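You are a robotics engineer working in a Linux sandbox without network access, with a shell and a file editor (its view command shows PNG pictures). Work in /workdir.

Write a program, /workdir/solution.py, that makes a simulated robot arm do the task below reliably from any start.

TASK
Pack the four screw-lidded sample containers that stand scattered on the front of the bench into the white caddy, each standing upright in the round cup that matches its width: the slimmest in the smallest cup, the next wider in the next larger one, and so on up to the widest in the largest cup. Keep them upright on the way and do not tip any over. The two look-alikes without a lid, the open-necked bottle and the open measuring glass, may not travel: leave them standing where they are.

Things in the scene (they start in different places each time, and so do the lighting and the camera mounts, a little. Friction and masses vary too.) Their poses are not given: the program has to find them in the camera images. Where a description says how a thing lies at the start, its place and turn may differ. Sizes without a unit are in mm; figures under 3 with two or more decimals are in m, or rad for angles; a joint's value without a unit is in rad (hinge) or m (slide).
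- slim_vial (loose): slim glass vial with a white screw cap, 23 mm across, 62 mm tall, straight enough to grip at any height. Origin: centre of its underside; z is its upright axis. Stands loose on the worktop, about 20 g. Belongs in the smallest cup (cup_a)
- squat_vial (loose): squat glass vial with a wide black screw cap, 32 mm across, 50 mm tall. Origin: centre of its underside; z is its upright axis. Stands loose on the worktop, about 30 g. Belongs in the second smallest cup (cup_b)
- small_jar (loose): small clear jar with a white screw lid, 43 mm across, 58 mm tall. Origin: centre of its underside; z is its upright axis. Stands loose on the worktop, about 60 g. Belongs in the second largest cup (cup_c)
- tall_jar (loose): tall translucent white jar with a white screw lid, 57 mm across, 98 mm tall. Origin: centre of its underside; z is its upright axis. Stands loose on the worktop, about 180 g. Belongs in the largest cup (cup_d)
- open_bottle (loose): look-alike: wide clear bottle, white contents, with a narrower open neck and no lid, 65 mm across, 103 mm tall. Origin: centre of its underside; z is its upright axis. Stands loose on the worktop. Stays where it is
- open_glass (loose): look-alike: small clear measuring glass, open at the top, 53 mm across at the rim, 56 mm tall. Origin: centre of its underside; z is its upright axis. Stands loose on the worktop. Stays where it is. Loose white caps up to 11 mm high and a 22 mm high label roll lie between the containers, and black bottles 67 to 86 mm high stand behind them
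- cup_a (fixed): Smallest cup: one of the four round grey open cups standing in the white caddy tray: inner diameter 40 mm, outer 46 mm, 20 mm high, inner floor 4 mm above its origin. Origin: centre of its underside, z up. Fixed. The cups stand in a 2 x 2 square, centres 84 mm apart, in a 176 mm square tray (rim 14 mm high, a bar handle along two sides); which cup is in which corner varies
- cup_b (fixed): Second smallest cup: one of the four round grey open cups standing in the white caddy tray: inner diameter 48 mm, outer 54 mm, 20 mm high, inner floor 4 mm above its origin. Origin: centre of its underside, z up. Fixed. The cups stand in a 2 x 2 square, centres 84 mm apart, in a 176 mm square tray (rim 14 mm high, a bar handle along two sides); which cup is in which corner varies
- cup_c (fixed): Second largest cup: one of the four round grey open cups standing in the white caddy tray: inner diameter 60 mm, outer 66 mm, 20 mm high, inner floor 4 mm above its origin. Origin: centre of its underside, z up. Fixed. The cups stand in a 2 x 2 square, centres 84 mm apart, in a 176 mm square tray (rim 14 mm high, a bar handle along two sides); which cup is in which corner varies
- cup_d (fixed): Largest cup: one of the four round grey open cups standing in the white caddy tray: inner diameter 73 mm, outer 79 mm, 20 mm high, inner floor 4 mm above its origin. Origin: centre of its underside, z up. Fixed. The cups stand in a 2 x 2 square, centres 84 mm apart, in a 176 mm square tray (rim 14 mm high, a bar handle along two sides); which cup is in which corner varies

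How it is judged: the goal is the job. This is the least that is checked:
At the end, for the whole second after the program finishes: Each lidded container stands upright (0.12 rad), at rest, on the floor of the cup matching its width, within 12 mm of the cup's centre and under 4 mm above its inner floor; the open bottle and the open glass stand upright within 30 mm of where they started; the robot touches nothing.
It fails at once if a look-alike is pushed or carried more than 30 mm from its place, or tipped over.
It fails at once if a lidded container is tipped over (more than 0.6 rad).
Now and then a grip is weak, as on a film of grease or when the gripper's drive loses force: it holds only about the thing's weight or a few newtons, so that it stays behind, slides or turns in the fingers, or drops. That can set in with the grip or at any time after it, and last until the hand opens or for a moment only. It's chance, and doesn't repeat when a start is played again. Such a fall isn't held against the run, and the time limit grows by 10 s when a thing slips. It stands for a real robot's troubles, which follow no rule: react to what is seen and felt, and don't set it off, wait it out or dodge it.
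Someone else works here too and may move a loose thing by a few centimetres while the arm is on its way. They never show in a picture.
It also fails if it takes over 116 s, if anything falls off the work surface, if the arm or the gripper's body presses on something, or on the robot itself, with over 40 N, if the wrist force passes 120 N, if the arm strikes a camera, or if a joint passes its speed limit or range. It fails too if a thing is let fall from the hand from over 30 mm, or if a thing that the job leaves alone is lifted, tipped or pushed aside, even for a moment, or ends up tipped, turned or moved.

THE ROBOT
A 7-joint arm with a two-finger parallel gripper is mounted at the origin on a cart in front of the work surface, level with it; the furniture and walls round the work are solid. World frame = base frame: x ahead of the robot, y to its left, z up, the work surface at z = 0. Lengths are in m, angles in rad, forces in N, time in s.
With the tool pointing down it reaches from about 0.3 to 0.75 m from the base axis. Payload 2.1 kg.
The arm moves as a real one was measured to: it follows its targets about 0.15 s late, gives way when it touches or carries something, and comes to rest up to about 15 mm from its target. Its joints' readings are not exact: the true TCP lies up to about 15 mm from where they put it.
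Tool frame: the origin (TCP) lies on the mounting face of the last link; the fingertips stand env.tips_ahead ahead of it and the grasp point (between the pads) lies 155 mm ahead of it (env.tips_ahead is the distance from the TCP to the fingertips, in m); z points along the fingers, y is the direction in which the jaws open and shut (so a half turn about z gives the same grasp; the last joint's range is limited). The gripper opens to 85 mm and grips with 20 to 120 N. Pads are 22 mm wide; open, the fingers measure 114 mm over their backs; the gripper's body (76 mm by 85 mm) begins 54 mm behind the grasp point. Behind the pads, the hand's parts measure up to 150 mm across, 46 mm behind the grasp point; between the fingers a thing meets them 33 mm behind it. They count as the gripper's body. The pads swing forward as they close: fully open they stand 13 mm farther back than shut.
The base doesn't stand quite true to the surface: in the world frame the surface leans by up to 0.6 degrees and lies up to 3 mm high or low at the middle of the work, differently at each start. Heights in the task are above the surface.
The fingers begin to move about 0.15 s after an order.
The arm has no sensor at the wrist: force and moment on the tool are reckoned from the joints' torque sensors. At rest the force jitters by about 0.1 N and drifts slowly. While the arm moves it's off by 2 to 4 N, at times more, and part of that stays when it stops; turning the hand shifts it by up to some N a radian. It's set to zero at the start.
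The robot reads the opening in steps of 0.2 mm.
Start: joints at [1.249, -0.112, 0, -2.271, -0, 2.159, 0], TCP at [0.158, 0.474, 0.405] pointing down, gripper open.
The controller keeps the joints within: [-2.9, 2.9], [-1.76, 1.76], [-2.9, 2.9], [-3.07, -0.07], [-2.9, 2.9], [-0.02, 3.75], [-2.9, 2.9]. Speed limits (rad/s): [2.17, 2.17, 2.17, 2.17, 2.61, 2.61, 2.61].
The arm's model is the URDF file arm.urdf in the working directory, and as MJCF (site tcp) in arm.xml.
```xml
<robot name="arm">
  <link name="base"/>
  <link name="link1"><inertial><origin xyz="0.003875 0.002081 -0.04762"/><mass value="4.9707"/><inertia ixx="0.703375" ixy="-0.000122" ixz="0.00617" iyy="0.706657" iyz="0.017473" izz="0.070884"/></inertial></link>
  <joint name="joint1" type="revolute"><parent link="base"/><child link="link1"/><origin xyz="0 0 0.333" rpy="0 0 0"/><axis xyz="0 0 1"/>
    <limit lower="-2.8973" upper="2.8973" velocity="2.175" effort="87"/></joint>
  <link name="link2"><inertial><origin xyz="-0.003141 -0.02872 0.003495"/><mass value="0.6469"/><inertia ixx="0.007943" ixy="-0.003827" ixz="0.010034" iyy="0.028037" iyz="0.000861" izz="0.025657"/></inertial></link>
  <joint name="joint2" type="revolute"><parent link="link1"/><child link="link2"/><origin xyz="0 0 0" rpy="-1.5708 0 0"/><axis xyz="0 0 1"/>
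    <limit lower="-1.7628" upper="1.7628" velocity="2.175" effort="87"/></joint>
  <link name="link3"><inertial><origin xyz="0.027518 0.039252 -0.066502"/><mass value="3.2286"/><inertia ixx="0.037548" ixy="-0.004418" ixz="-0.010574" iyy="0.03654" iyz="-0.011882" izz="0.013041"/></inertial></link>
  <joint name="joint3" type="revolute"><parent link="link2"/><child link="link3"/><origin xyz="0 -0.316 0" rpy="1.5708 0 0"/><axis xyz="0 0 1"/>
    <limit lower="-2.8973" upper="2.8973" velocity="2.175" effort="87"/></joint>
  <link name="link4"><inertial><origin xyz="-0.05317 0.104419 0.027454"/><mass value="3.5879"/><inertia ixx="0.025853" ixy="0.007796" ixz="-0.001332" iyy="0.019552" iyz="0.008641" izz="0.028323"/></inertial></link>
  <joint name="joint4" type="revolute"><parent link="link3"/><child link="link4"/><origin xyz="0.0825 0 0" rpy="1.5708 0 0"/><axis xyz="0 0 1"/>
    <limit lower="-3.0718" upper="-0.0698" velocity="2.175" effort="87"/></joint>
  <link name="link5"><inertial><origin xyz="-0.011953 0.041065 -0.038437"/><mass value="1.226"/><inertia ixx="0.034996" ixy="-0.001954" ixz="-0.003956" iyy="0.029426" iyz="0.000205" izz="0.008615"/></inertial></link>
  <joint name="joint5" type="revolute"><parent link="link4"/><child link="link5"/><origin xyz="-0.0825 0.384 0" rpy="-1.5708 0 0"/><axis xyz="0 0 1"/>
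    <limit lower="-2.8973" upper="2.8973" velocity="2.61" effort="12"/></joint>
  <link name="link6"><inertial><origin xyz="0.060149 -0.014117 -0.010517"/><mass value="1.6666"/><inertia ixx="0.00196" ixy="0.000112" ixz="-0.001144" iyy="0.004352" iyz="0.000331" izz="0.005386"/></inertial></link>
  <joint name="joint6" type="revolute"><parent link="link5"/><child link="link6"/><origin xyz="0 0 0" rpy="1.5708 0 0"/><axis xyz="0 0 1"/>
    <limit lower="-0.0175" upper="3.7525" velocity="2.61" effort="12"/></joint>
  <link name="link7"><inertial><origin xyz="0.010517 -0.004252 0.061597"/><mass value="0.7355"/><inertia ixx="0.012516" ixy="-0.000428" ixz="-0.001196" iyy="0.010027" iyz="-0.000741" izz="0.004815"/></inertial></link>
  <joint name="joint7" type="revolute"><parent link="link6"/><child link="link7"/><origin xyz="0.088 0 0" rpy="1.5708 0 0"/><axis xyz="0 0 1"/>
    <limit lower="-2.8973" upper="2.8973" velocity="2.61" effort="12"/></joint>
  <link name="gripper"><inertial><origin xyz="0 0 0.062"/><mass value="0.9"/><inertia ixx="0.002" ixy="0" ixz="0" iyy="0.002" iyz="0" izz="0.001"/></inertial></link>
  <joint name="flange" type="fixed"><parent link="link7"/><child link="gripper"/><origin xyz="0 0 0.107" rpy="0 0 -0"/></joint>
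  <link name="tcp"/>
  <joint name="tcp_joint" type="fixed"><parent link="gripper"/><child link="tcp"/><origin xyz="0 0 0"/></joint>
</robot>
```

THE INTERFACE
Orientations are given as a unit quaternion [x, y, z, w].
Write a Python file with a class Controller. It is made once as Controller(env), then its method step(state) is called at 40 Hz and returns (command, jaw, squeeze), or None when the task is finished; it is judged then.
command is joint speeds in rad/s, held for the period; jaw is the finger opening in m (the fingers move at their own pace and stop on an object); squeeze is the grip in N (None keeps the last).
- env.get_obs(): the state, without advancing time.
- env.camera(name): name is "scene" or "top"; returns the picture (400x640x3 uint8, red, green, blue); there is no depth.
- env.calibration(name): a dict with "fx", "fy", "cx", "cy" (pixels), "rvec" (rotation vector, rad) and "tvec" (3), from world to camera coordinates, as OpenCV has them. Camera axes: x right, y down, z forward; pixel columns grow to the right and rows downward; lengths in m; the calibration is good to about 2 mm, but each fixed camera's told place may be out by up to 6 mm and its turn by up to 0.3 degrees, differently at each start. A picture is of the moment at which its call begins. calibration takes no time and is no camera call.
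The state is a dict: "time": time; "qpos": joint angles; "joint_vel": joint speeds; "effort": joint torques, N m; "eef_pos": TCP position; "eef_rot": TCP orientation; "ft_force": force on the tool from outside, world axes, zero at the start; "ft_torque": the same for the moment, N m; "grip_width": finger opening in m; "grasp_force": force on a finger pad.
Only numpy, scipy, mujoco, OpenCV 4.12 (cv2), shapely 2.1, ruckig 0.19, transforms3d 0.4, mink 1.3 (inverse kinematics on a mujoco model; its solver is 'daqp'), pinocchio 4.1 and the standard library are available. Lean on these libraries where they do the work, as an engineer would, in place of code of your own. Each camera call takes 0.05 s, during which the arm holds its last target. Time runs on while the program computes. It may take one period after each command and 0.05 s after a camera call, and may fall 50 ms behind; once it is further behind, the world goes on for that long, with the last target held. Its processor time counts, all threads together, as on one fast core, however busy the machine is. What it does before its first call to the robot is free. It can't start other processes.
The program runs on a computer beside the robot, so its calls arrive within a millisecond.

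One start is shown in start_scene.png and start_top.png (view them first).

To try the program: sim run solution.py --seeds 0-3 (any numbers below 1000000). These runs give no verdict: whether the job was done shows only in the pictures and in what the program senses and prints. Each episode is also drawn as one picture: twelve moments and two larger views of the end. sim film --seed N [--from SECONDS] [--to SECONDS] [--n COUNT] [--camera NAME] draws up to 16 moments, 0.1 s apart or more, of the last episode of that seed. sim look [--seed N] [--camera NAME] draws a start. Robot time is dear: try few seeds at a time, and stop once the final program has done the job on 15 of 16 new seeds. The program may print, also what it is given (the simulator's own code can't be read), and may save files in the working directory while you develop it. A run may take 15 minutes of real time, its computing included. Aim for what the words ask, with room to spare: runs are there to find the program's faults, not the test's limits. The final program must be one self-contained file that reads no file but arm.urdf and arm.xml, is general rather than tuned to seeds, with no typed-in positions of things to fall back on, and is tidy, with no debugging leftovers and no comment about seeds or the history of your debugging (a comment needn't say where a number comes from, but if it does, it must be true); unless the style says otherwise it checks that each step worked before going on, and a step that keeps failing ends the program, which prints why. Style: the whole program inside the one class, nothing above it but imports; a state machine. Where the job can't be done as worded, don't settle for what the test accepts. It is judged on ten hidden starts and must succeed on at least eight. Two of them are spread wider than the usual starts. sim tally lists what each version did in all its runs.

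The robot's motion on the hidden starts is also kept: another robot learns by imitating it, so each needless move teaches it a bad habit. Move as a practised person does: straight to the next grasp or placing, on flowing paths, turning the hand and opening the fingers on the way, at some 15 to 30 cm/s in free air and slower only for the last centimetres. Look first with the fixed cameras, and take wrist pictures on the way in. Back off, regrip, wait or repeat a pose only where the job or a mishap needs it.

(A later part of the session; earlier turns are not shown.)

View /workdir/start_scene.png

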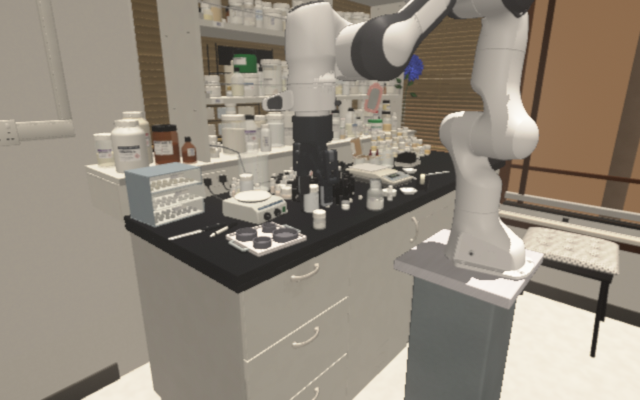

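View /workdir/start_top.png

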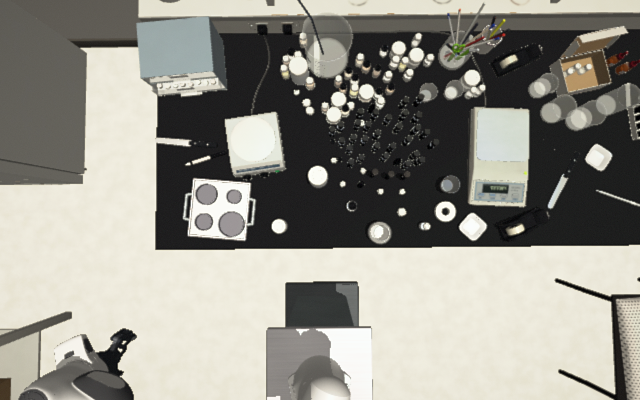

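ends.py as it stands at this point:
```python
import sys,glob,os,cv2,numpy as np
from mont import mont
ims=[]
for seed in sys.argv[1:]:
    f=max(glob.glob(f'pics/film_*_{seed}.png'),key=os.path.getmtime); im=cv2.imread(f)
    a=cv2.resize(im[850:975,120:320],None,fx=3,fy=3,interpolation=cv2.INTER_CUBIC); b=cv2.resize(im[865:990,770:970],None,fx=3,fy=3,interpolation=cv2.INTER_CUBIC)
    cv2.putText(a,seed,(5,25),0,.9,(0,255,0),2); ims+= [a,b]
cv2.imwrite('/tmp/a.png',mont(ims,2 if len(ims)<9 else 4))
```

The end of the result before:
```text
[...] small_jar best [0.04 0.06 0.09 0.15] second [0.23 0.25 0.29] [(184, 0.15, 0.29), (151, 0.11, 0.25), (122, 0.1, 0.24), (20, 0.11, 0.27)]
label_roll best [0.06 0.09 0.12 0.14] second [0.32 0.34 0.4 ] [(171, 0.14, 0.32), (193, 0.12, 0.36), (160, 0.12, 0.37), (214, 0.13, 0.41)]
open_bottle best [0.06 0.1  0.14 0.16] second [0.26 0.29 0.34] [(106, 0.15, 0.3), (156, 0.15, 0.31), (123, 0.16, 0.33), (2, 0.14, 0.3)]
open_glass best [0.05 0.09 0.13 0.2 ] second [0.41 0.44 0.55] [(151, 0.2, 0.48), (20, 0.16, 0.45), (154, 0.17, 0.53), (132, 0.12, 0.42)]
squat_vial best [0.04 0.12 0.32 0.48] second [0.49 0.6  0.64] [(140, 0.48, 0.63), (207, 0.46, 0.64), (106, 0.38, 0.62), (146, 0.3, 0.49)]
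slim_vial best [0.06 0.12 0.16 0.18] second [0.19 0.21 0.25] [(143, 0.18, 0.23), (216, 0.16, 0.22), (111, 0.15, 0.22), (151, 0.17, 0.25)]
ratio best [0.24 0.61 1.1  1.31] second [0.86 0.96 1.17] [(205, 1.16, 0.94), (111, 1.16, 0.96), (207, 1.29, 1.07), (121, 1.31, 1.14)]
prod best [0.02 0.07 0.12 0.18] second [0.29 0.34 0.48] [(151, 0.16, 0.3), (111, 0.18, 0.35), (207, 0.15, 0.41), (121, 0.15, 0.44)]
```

```bash
cd /workdir && export OMP_NUM_THREADS=1 && cat > faultC.txt <<'E'

Logged = Controller
class Controller(Logged):
    """Injected faults: the first three stay behind once; the last is lost just above its cup."""
    def step(s, st):
        r = Logged.step(s, st)
        if r and s.state == 'carry' and s.tries[s.job] == 1:
            if len(s.packed) < 3 and s.elapsed() < 0.42: r = (r[0], s.grip_width + 0.012, r[2])
            if len(s.packed) == 3 and np.linalg.norm(s.hand() - s.goal[:3]) < 0.016: s.grip_width_real = s.grip_width; s.obs = dict(s.obs, grip_width=0.0); s.lost_hold()
        return r
E
cat solution.py tail.txt faultC.txt > dev.py; sim run dev.py --seeds 3; ls -t logs | head -1 | xargs -I{} mv logs/{} logs/run_903.pkl; python ends.py 3
```

View /tmp/a.png

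```text
seed 3: ran (33.78 s, 0.26 s of it while the program computed)
  peaks (forces smoothed over 0.04 s; joint_speed as a share of its limit): {'wrist_N': 11.23, 'joint_speed': 0.47}; upsets: ['slim_vial was moved 25 mm at 2.0 s']
  printed:
      0.0 s  fetching small_jar
      2.5 s  slim_vial stands in a new place
      4.5 s  small_jar has slipped from the fingers
      5.2 s  small_jar stands in a new place
      5.2 s  fetching small_jar
      9.3 s  fetching slim_vial
     12.3 s  slim_vial has slipped from the fingers
     12.9 s  slim_vial stands in a new place
     12.9 s  fetching slim_vial
     16.5 s  fetching squat_vial
     19.5 s  squat_vial has slipped from the fingers
     20.2 s  squat_vial stands in a new place
     20.2 s  fetching squat_vial
     24.2 s  fetching tall_jar
     31.4 s  tall_jar has slipped from the fingers over its cup
     32.4 s  all four are packed
    log a9ca92
seed 3 drawn, picture: /workdir/pics/film_52_3.png
1 run
```

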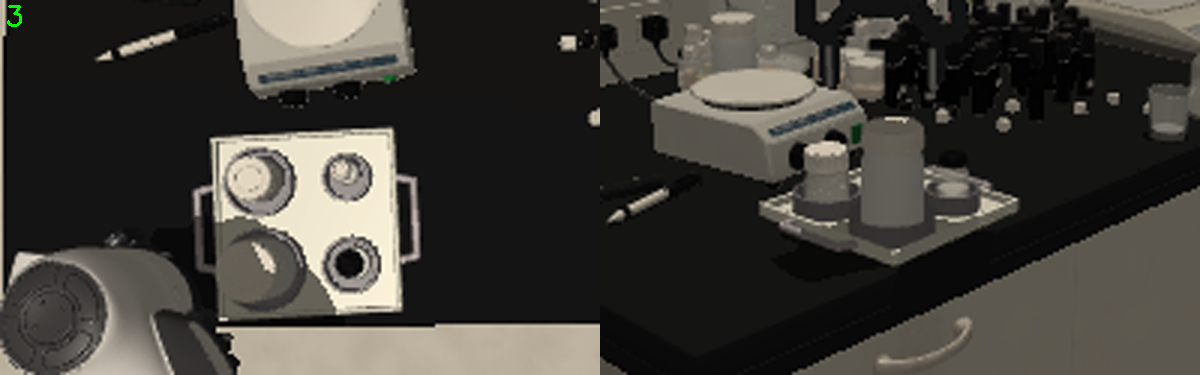

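```bash
cd /workdir && awk 'length>120' solution.py; md5sum solution.py; sim run solution.py --seeds 310-313 | grep -v drawn; python ends.py 310 311 312 313
```

View /tmp/a.png

```text
6a9f299716b7c8a5dbeb9ed0e6d53496  solution.py
seed 310: ran (29.42 s, 0.27 s of it while the program computed)
  peaks (forces smoothed over 0.04 s; joint_speed as a share of its limit): {'wrist_N': 10.34, 'joint_speed': 0.54}
  printed:
      0.0 s  fetching tall_jar
      6.2 s  fetching slim_vial
     15.0 s  fetching squat_vial
     21.4 s  fetching small_jar
     28.0 s  all four are packed
seed 311: ran (28.85 s, 0.28 s of it while the program computed)
  peaks (forces smoothed over 0.04 s; joint_speed as a share of its limit): {'wrist_N': 9.08, 'joint_speed': 0.45}
  printed:
      0.0 s  fetching small_jar
      6.4 s  fetching squat_vial
     12.2 s  fetching tall_jar
     18.9 s  fetching slim_vial
     27.4 s  all four are packed
seed 312: ran (29.42 s, 0.28 s of it while the program computed)
  peaks (forces smoothed over 0.04 s; joint_speed as a share of its limit): {'wrist_N': 9.53, 'joint_speed': 0.65}; upsets: ['slim_vial was moved 31 mm at 2.7 s']
  printed:
      0.0 s  fetching squat_vial
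      2.9 s  slim_vial stands in a new place
      7.5 s  fetching tall_jar
     14.8 s  fetching small_jar
     22.2 s  fetching slim_vial
     28.0 s  all four are packed
seed 313: ran (28.25 s, 0.28 s of it while the program computed)
  peaks (forces smoothed over 0.04 s; joint_speed as a share of its limit): {'wrist_N': 10.86, 'joint_speed': 0.58}; upsets: ['slim_vial was moved 16 mm at 2.0 s']
  printed:
      0.0 s  fetching small_jar
      2.3 s  slim_vial stands in a new place
      5.5 s  fetching squat_vial
     12.2 s  fetching slim_vial
     17.9 s  fetching tall_jar
     26.9 s  all four are packed
4 run
```

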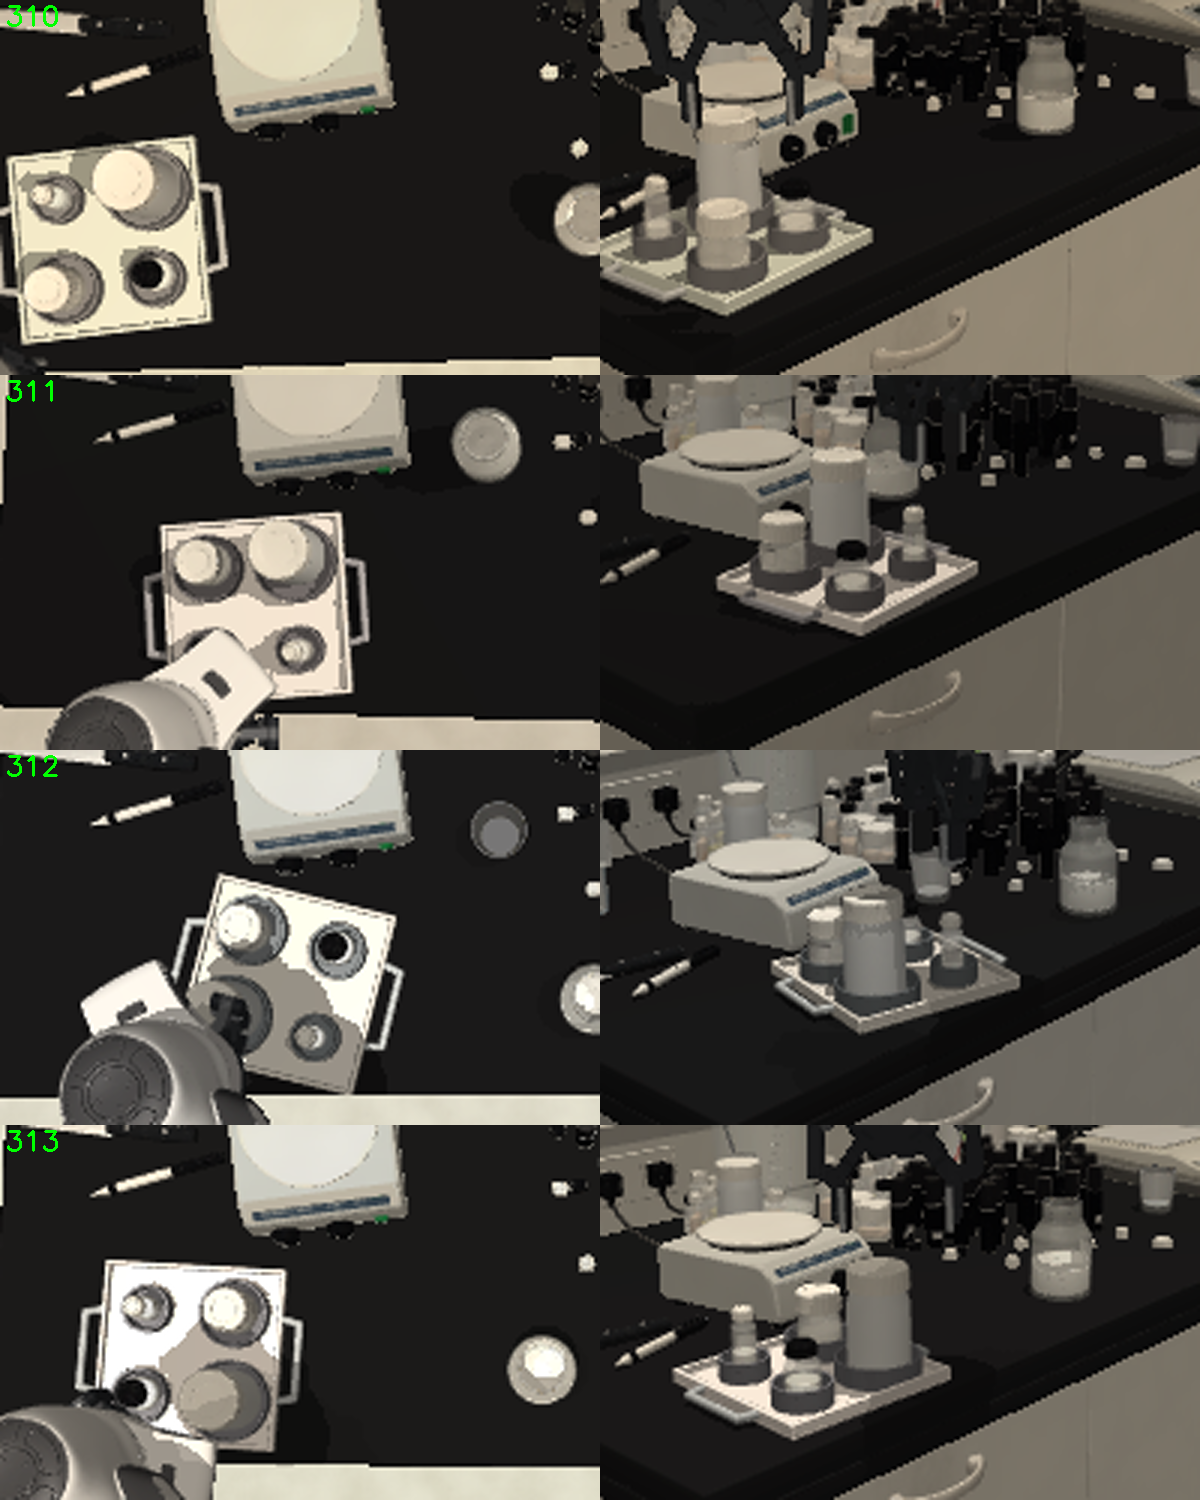

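```bash
cd /workdir && sim run solution.py --seeds 314-317 | grep -v drawn; python ends.py 314 315 316 317
```

View /tmp/a.png

```text
seed 314: ran (33.97 s, 0.27 s of it while the program computed)
  peaks (forces smoothed over 0.04 s; joint_speed as a share of its limit): {'wrist_N': 9.3, 'joint_speed': 0.5}; upsets: ['slim_vial was moved 18 mm at 2.2 s']
  printed:
      0.0 s  fetching slim_vial
      2.7 s  slim_vial is not where it was
      3.4 s  slim_vial stands in a new place
      3.4 s  fetching slim_vial
      8.2 s  fetching tall_jar
     16.5 s  fetching squat_vial
     25.3 s  fetching small_jar
     32.6 s  all four are packed
seed 315: ran (29.77 s, 0.24 s of it while the program computed)
  peaks (forces smoothed over 0.04 s; joint_speed as a share of its limit): {'wrist_N': 10.85, 'joint_speed': 0.44}
  printed:
      0.0 s  fetching small_jar
      6.4 s  fetching slim_vial
     13.9 s  fetching squat_vial
     19.9 s  fetching tall_jar
     28.4 s  all four are packed
seed 316: ran (25.05 s, 0.25 s of it while the program computed)
  peaks (forces smoothed over 0.04 s; joint_speed as a share of its limit): {'wrist_N': 10.57, 'joint_speed': 0.59}; upsets: ['slim_vial was moved 19 mm at 2.8 s']
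  printed:
      0.0 s  fetching small_jar
      3.1 s  slim_vial stands in a new place
      5.8 s  fetching tall_jar
     10.7 s  fetching slim_vial
     16.5 s  fetching squat_vial
     23.6 s  all four are packed
seed 317: ran (27.88 s, 0.26 s of it while the program computed)
  peaks (forces smoothed over 0.04 s; joint_speed as a share of its limit): {'wrist_N': 10.58, 'joint_speed': 0.44}; upsets: ['slim_vial was moved 32 mm at 7.0 s']
  printed:
      0.0 s  fetching small_jar
      5.6 s  fetching squat_vial
      7.1 s  slim_vial stands in a new place
     11.7 s  fetching tall_jar
     18.8 s  fetching slim_vial
     26.5 s  stopping: all were set down, but cannot see slim_vial in the cup
4 run
```

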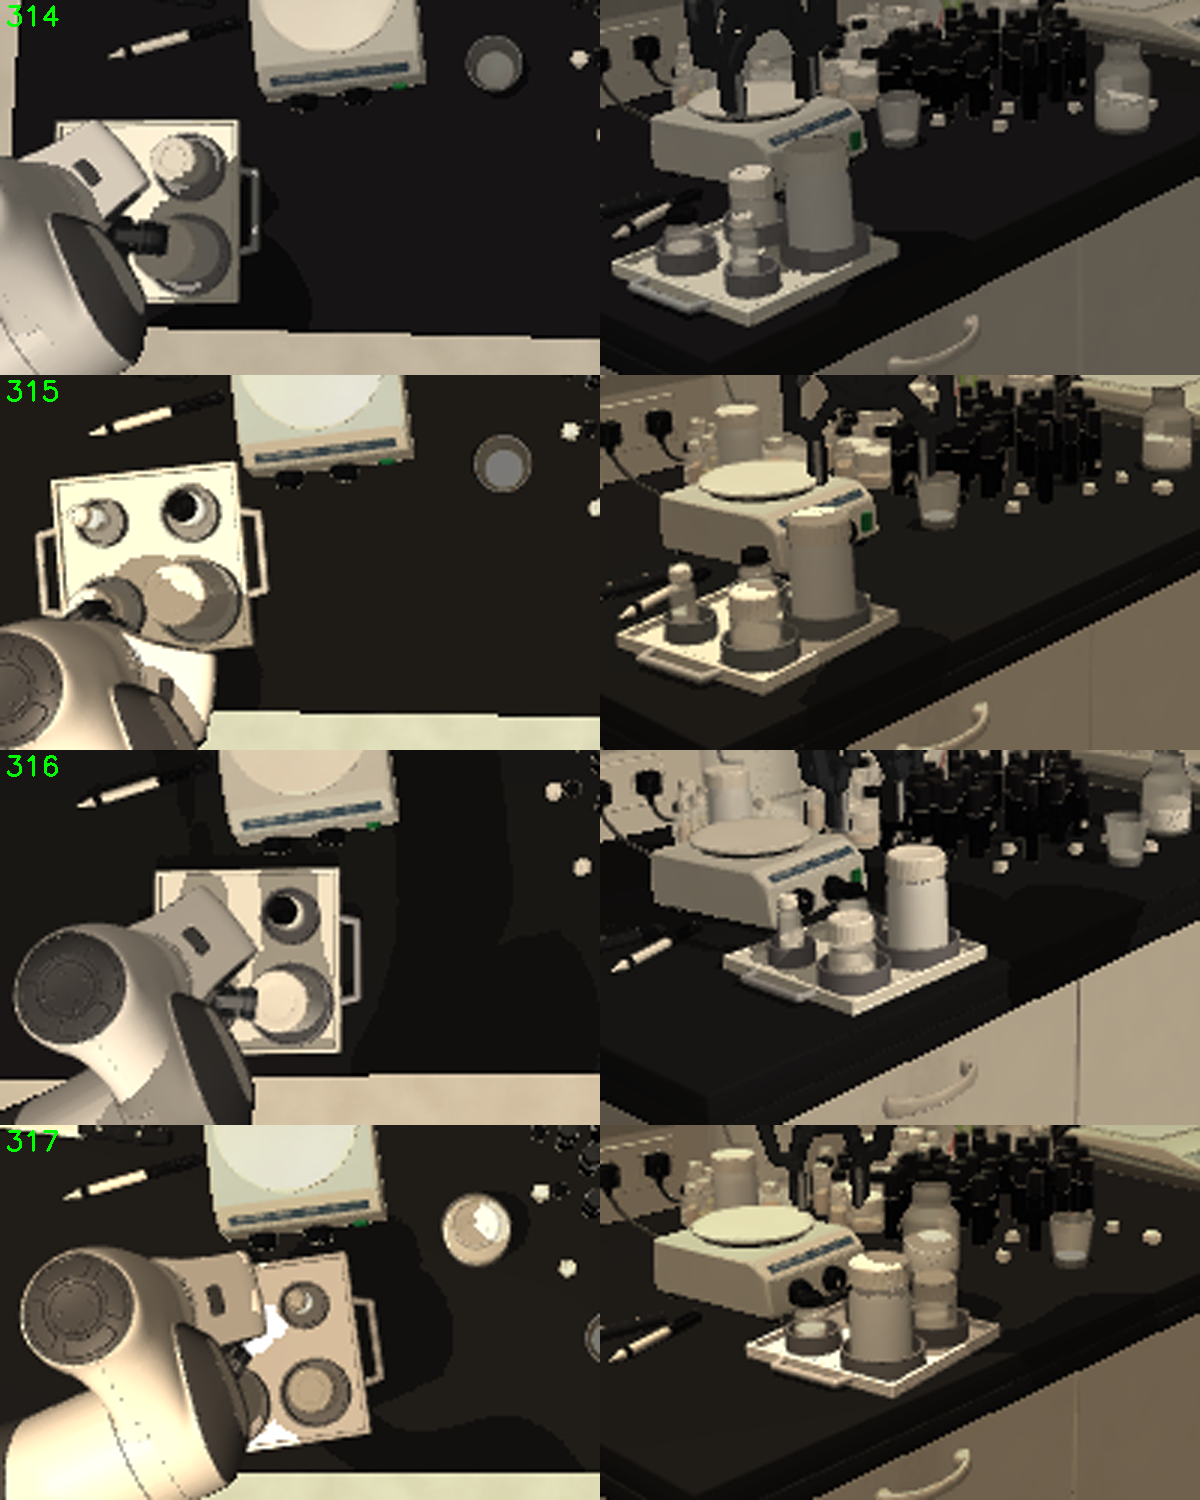

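```bash
cd /workdir && python - <<'E'
import cv2,glob,numpy as np
im=cv2.imread(glob.glob('pics/film_*_317.png')[0])
cv2.imwrite('/tmp/b.png',np.hstack([cv2.resize(im[885:965,185:265],None,fx=8,fy=8,interpolation=cv2.INTER_CUBIC),cv2.resize(im[885:965,825:905],None,fx=8,fy=8,interpolation=cv2.INTER_CUBIC)]))
E
sim run solution.py --seeds 318-321 | grep -v drawn; python ends.py 318 319 320 321
```

View /tmp/b.png

View /tmp/a.png

```text
seed 318: ran (33.08 s, 0.28 s of it while the program computed)
  peaks (forces smoothed over 0.04 s; joint_speed as a share of its limit): {'wrist_N': 10.43, 'joint_speed': 0.51}
  printed:
      0.0 s  fetching tall_jar
      7.7 s  fetching slim_vial
     14.7 s  fetching small_jar
     23.5 s  fetching squat_vial
     31.7 s  all four are packed
seed 319: ran (29.34 s, 0.29 s of it while the program computed)
  peaks (forces smoothed over 0.04 s; joint_speed as a share of its limit): {'wrist_N': 9.93, 'joint_speed': 0.42}; upsets: ['slim_vial was moved 15 mm at 2.3 s']
  printed:
      0.0 s  fetching tall_jar
      2.7 s  slim_vial stands in a new place
      7.2 s  fetching slim_vial
     12.0 s  fetching squat_vial
     19.1 s  fetching small_jar
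     27.9 s  all four are packed
seed 320: ran (32.26 s, 0.28 s of it while the program computed)
  peaks (forces smoothed over 0.04 s; joint_speed as a share of its limit): {'wrist_N': 10.37, 'joint_speed': 0.42}
  printed:
      0.0 s  fetching small_jar
      6.7 s  fetching squat_vial
     13.0 s  fetching tall_jar
     21.5 s  fetching slim_vial
     30.9 s  all four are packed
seed 321: ran (31.17 s, 0.28 s of it while the program computed)
  peaks (forces smoothed over 0.04 s; joint_speed as a share of its limit): {'wrist_N': 10.99, 'joint_speed': 0.46}
  printed:
      0.0 s  fetching small_jar
      6.3 s  fetching tall_jar
     12.4 s  fetching slim_vial
     21.0 s  fetching squat_vial
     29.8 s  all four are packed
4 run
```

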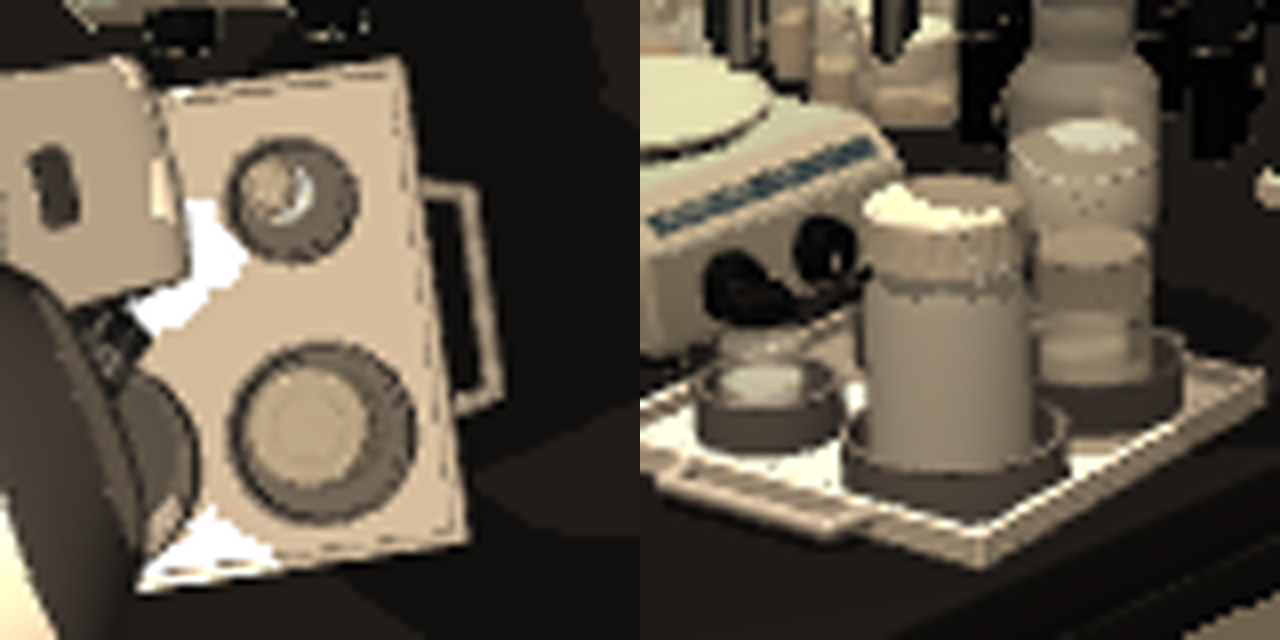

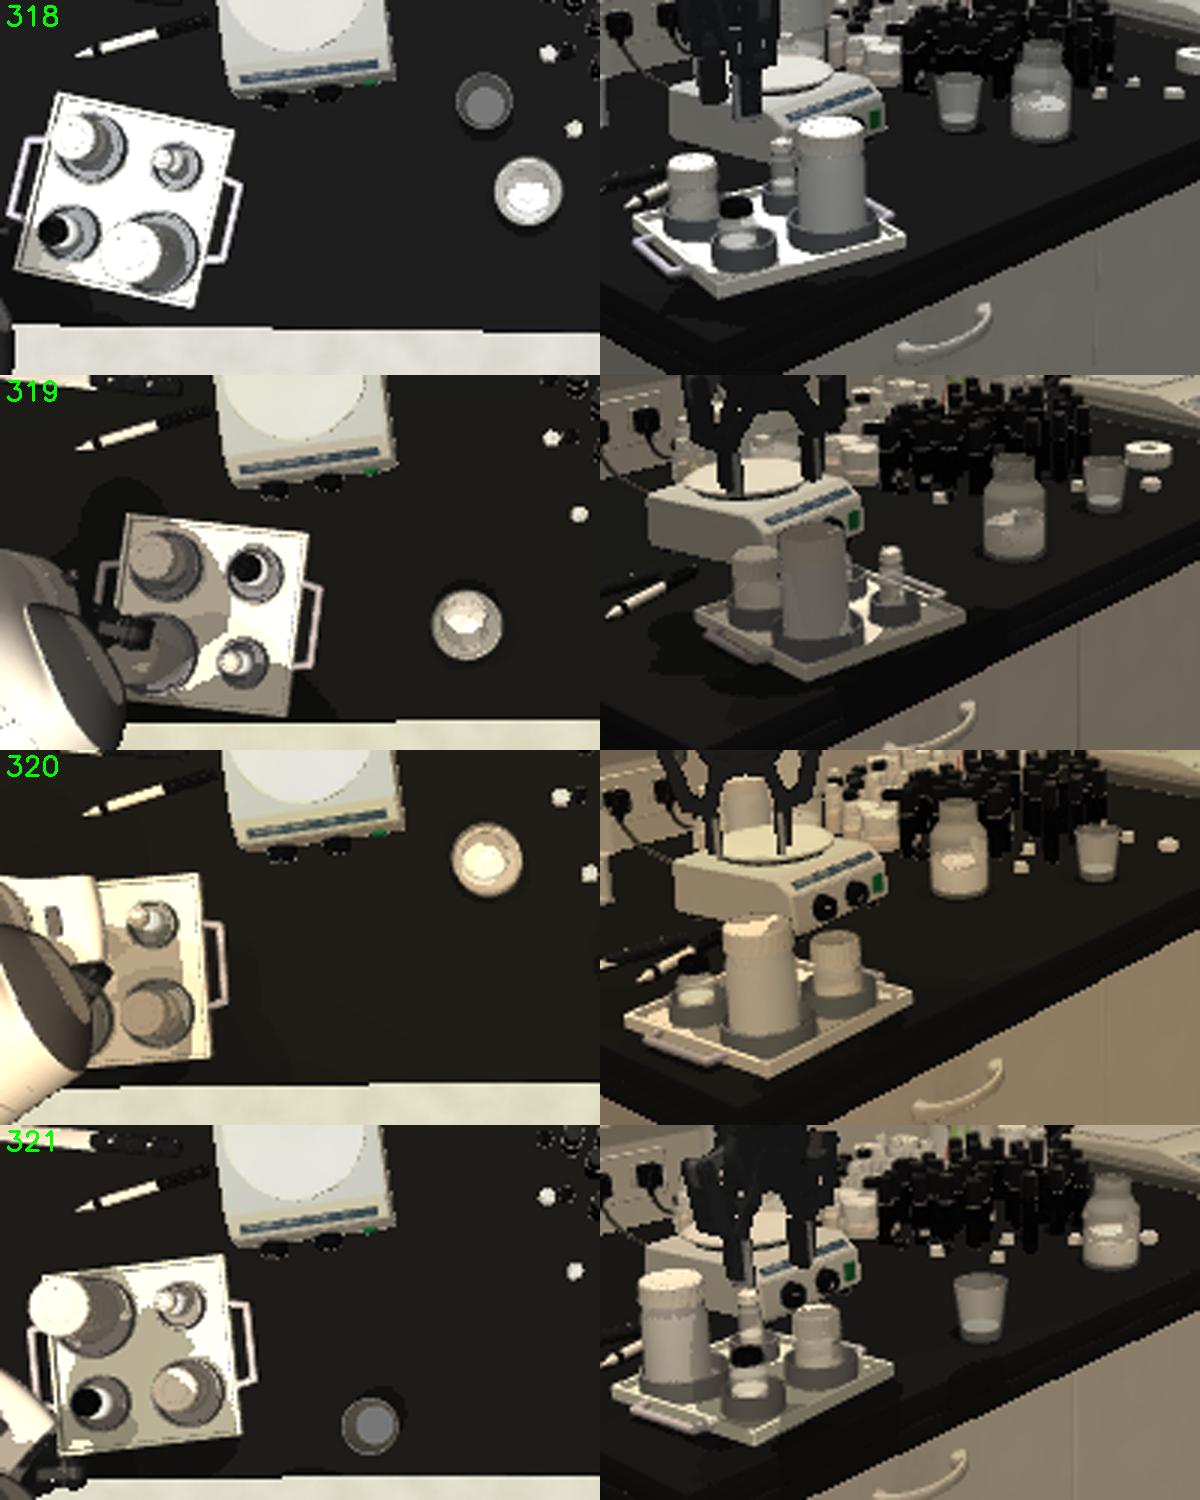

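```bash
cd /workdir && sim run solution.py --seeds 322-325 | grep -v drawn; python ends.py 322 323 324 325; sim tally; md5sum solution.py
```

View /tmp/a.png

```text
seed 322: ran (30.62 s, 0.29 s of it while the program computed)
  peaks (forces smoothed over 0.04 s; joint_speed as a share of its limit): {'wrist_N': 10.22, 'joint_speed': 0.42}
  printed:
      0.0 s  fetching tall_jar
      6.9 s  fetching small_jar
     12.5 s  fetching squat_vial
     19.2 s  fetching slim_vial
     29.2 s  all four are packed
seed 323: ran (26.96 s, 0.26 s of it while the program computed)
  peaks (forces smoothed over 0.04 s; joint_speed as a share of its limit): {'wrist_N': 11.51, 'joint_speed': 0.45}
  printed:
      0.0 s  fetching tall_jar
      5.9 s  fetching slim_vial
     11.2 s  fetching squat_vial
     17.0 s  fetching small_jar
     25.6 s  all four are packed
seed 324: ran (30.42 s, 0.27 s of it while the program computed)
  peaks (forces smoothed over 0.04 s; joint_speed as a share of its limit): {'wrist_N': 10.64, 'joint_speed': 0.47}
  printed:
      0.0 s  fetching slim_vial
      6.4 s  fetching small_jar
     12.2 s  fetching tall_jar
     20.5 s  fetching squat_vial
     29.0 s  all four are packed
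seed 325: ran (28.29 s, 0.27 s of it while the program computed)
  peaks (forces smoothed over 0.04 s; joint_speed as a share of its limit): {'wrist_N': 12.05, 'joint_speed': 0.42}; upsets: ['slim_vial was moved 24 mm at 7.9 s']
  printed:
      0.0 s  fetching squat_vial
      5.9 s  fetching small_jar
      8.1 s  slim_vial stands in a new place
     11.4 s  fetching slim_vial
     18.6 s  fetching tall_jar
     26.9 s  all four are packed
4 run
versions 1-2: 3 runs
version 3, probe2.py: 1 runs, on seeds 0; peak wrist force 1 N, highest fall 0 mm, largest shift of a thing to be left alone 0 mm
version 4, probe.py: 22 runs, on seeds 2-23; peak wrist force 0 N, highest fall 0 mm, largest shift of a thing to be left alone 0 mm
version 5, dev.py: 2 runs, on seeds 0-1; peak wrist force 12 N, highest fall 0 mm, largest shift of a thing to be left alone 0 mm
version 6, dev.py: 6 runs, on seeds 2-7; peak wrist force 13 N, highest fall 838 mm, largest shift of a thing to be left alone 0 mm
version 7, dev.py: 5 runs, on seeds 2,8-11; peak wrist force 12 N, highest fall 1 mm, largest shift of a thing to be left alone 0 mm
version 8, dev.py: 2 runs, on seeds 12-13; peak wrist force 12 N, highest fall 0 mm, largest shift of a thing to be left alone 0 mm
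version 9, dev.py: 1 runs, on seeds 12; peak wrist force 12 N, highest fall 6 mm, largest shift of a thing to be left alone 0 mm
version 10, dev.py: 1 runs, on seeds 2; peak wrist force 10 N, highest fall 1 mm, largest shift of a thing to be left alone 0 mm
version 11, solution.py: 4 runs, on seeds 300-303; peak wrist force 12 N, highest fall 1 mm, largest shift of a thing to be left alone 0 mm
version 12, solution.py: 4 runs, on seeds 304-307; peak wrist force 11 N, highest fall 1 mm, largest shift of a thing to be left alone 0 mm
version 13, dev.py: 1 runs, on seeds 3; peak wrist force 11 N, highest fall 0 mm, largest shift of a thing to be left alone 0 mm
version 14, solution.py as it stands: 16 runs, on seeds 310-325; peak wrist force 12 N, highest fall 1 mm, largest shift of a thing to be left alone 0 mm
6a9f299716b7c8a5dbeb9ed0e6d53496  solution.py
```

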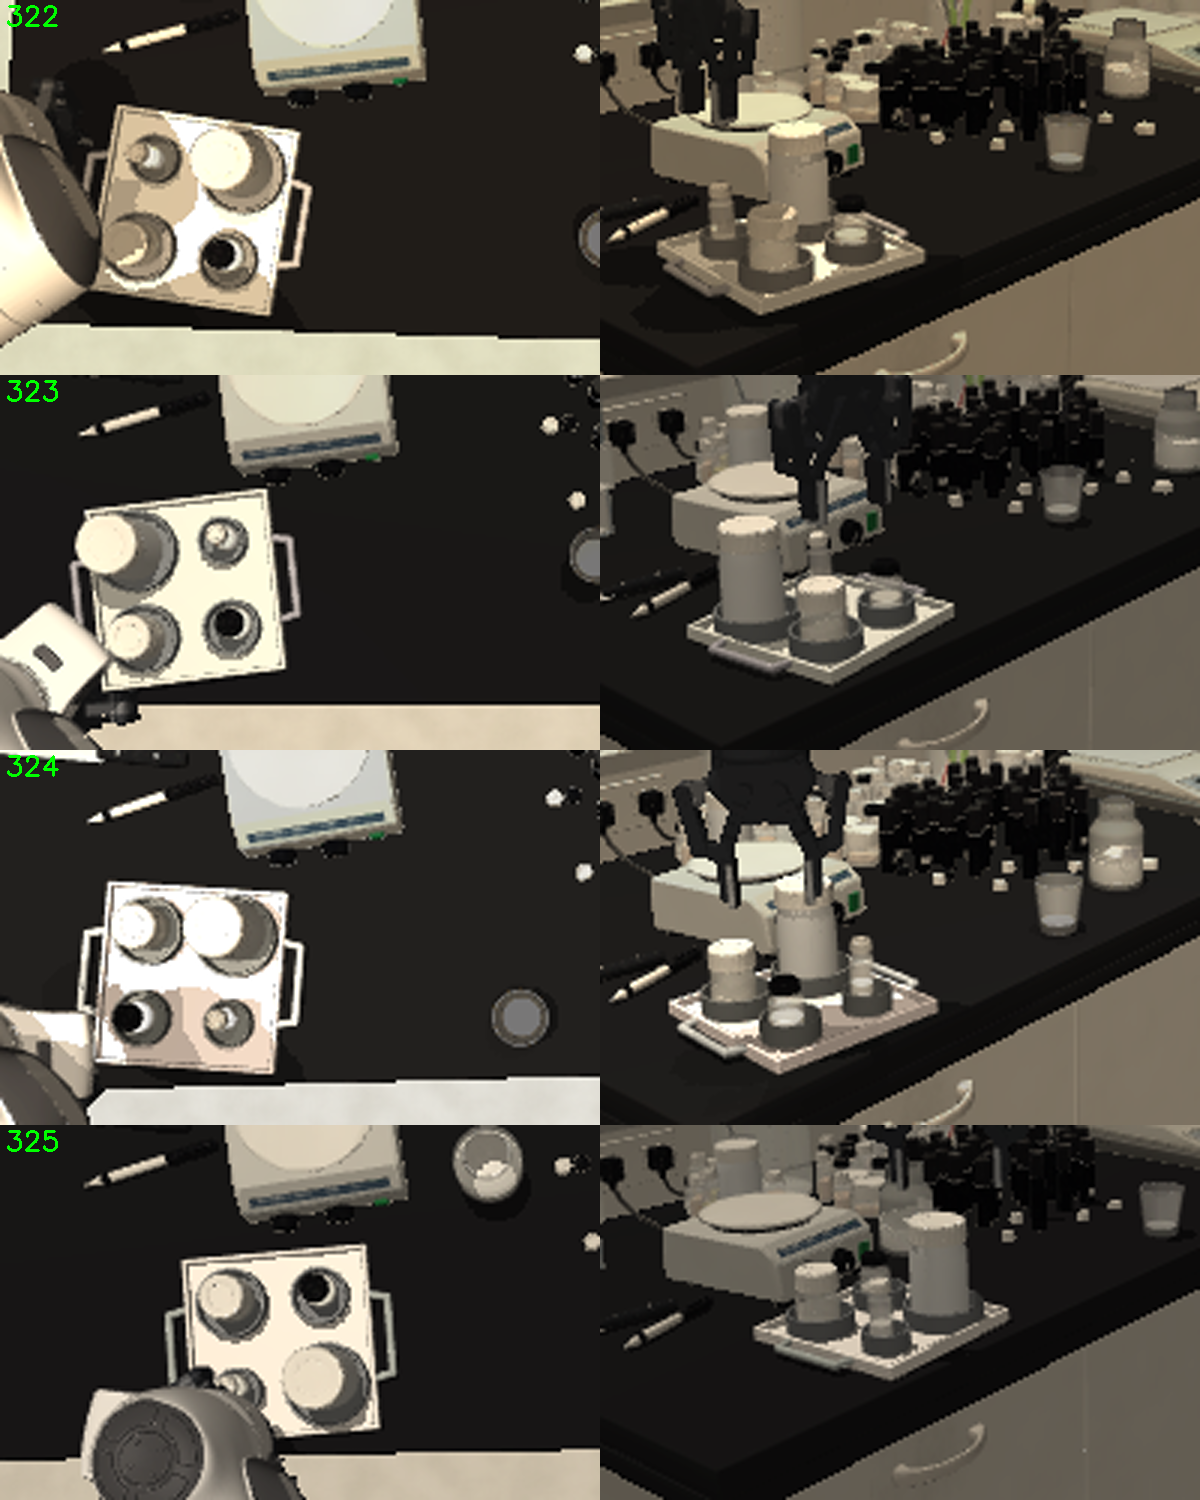

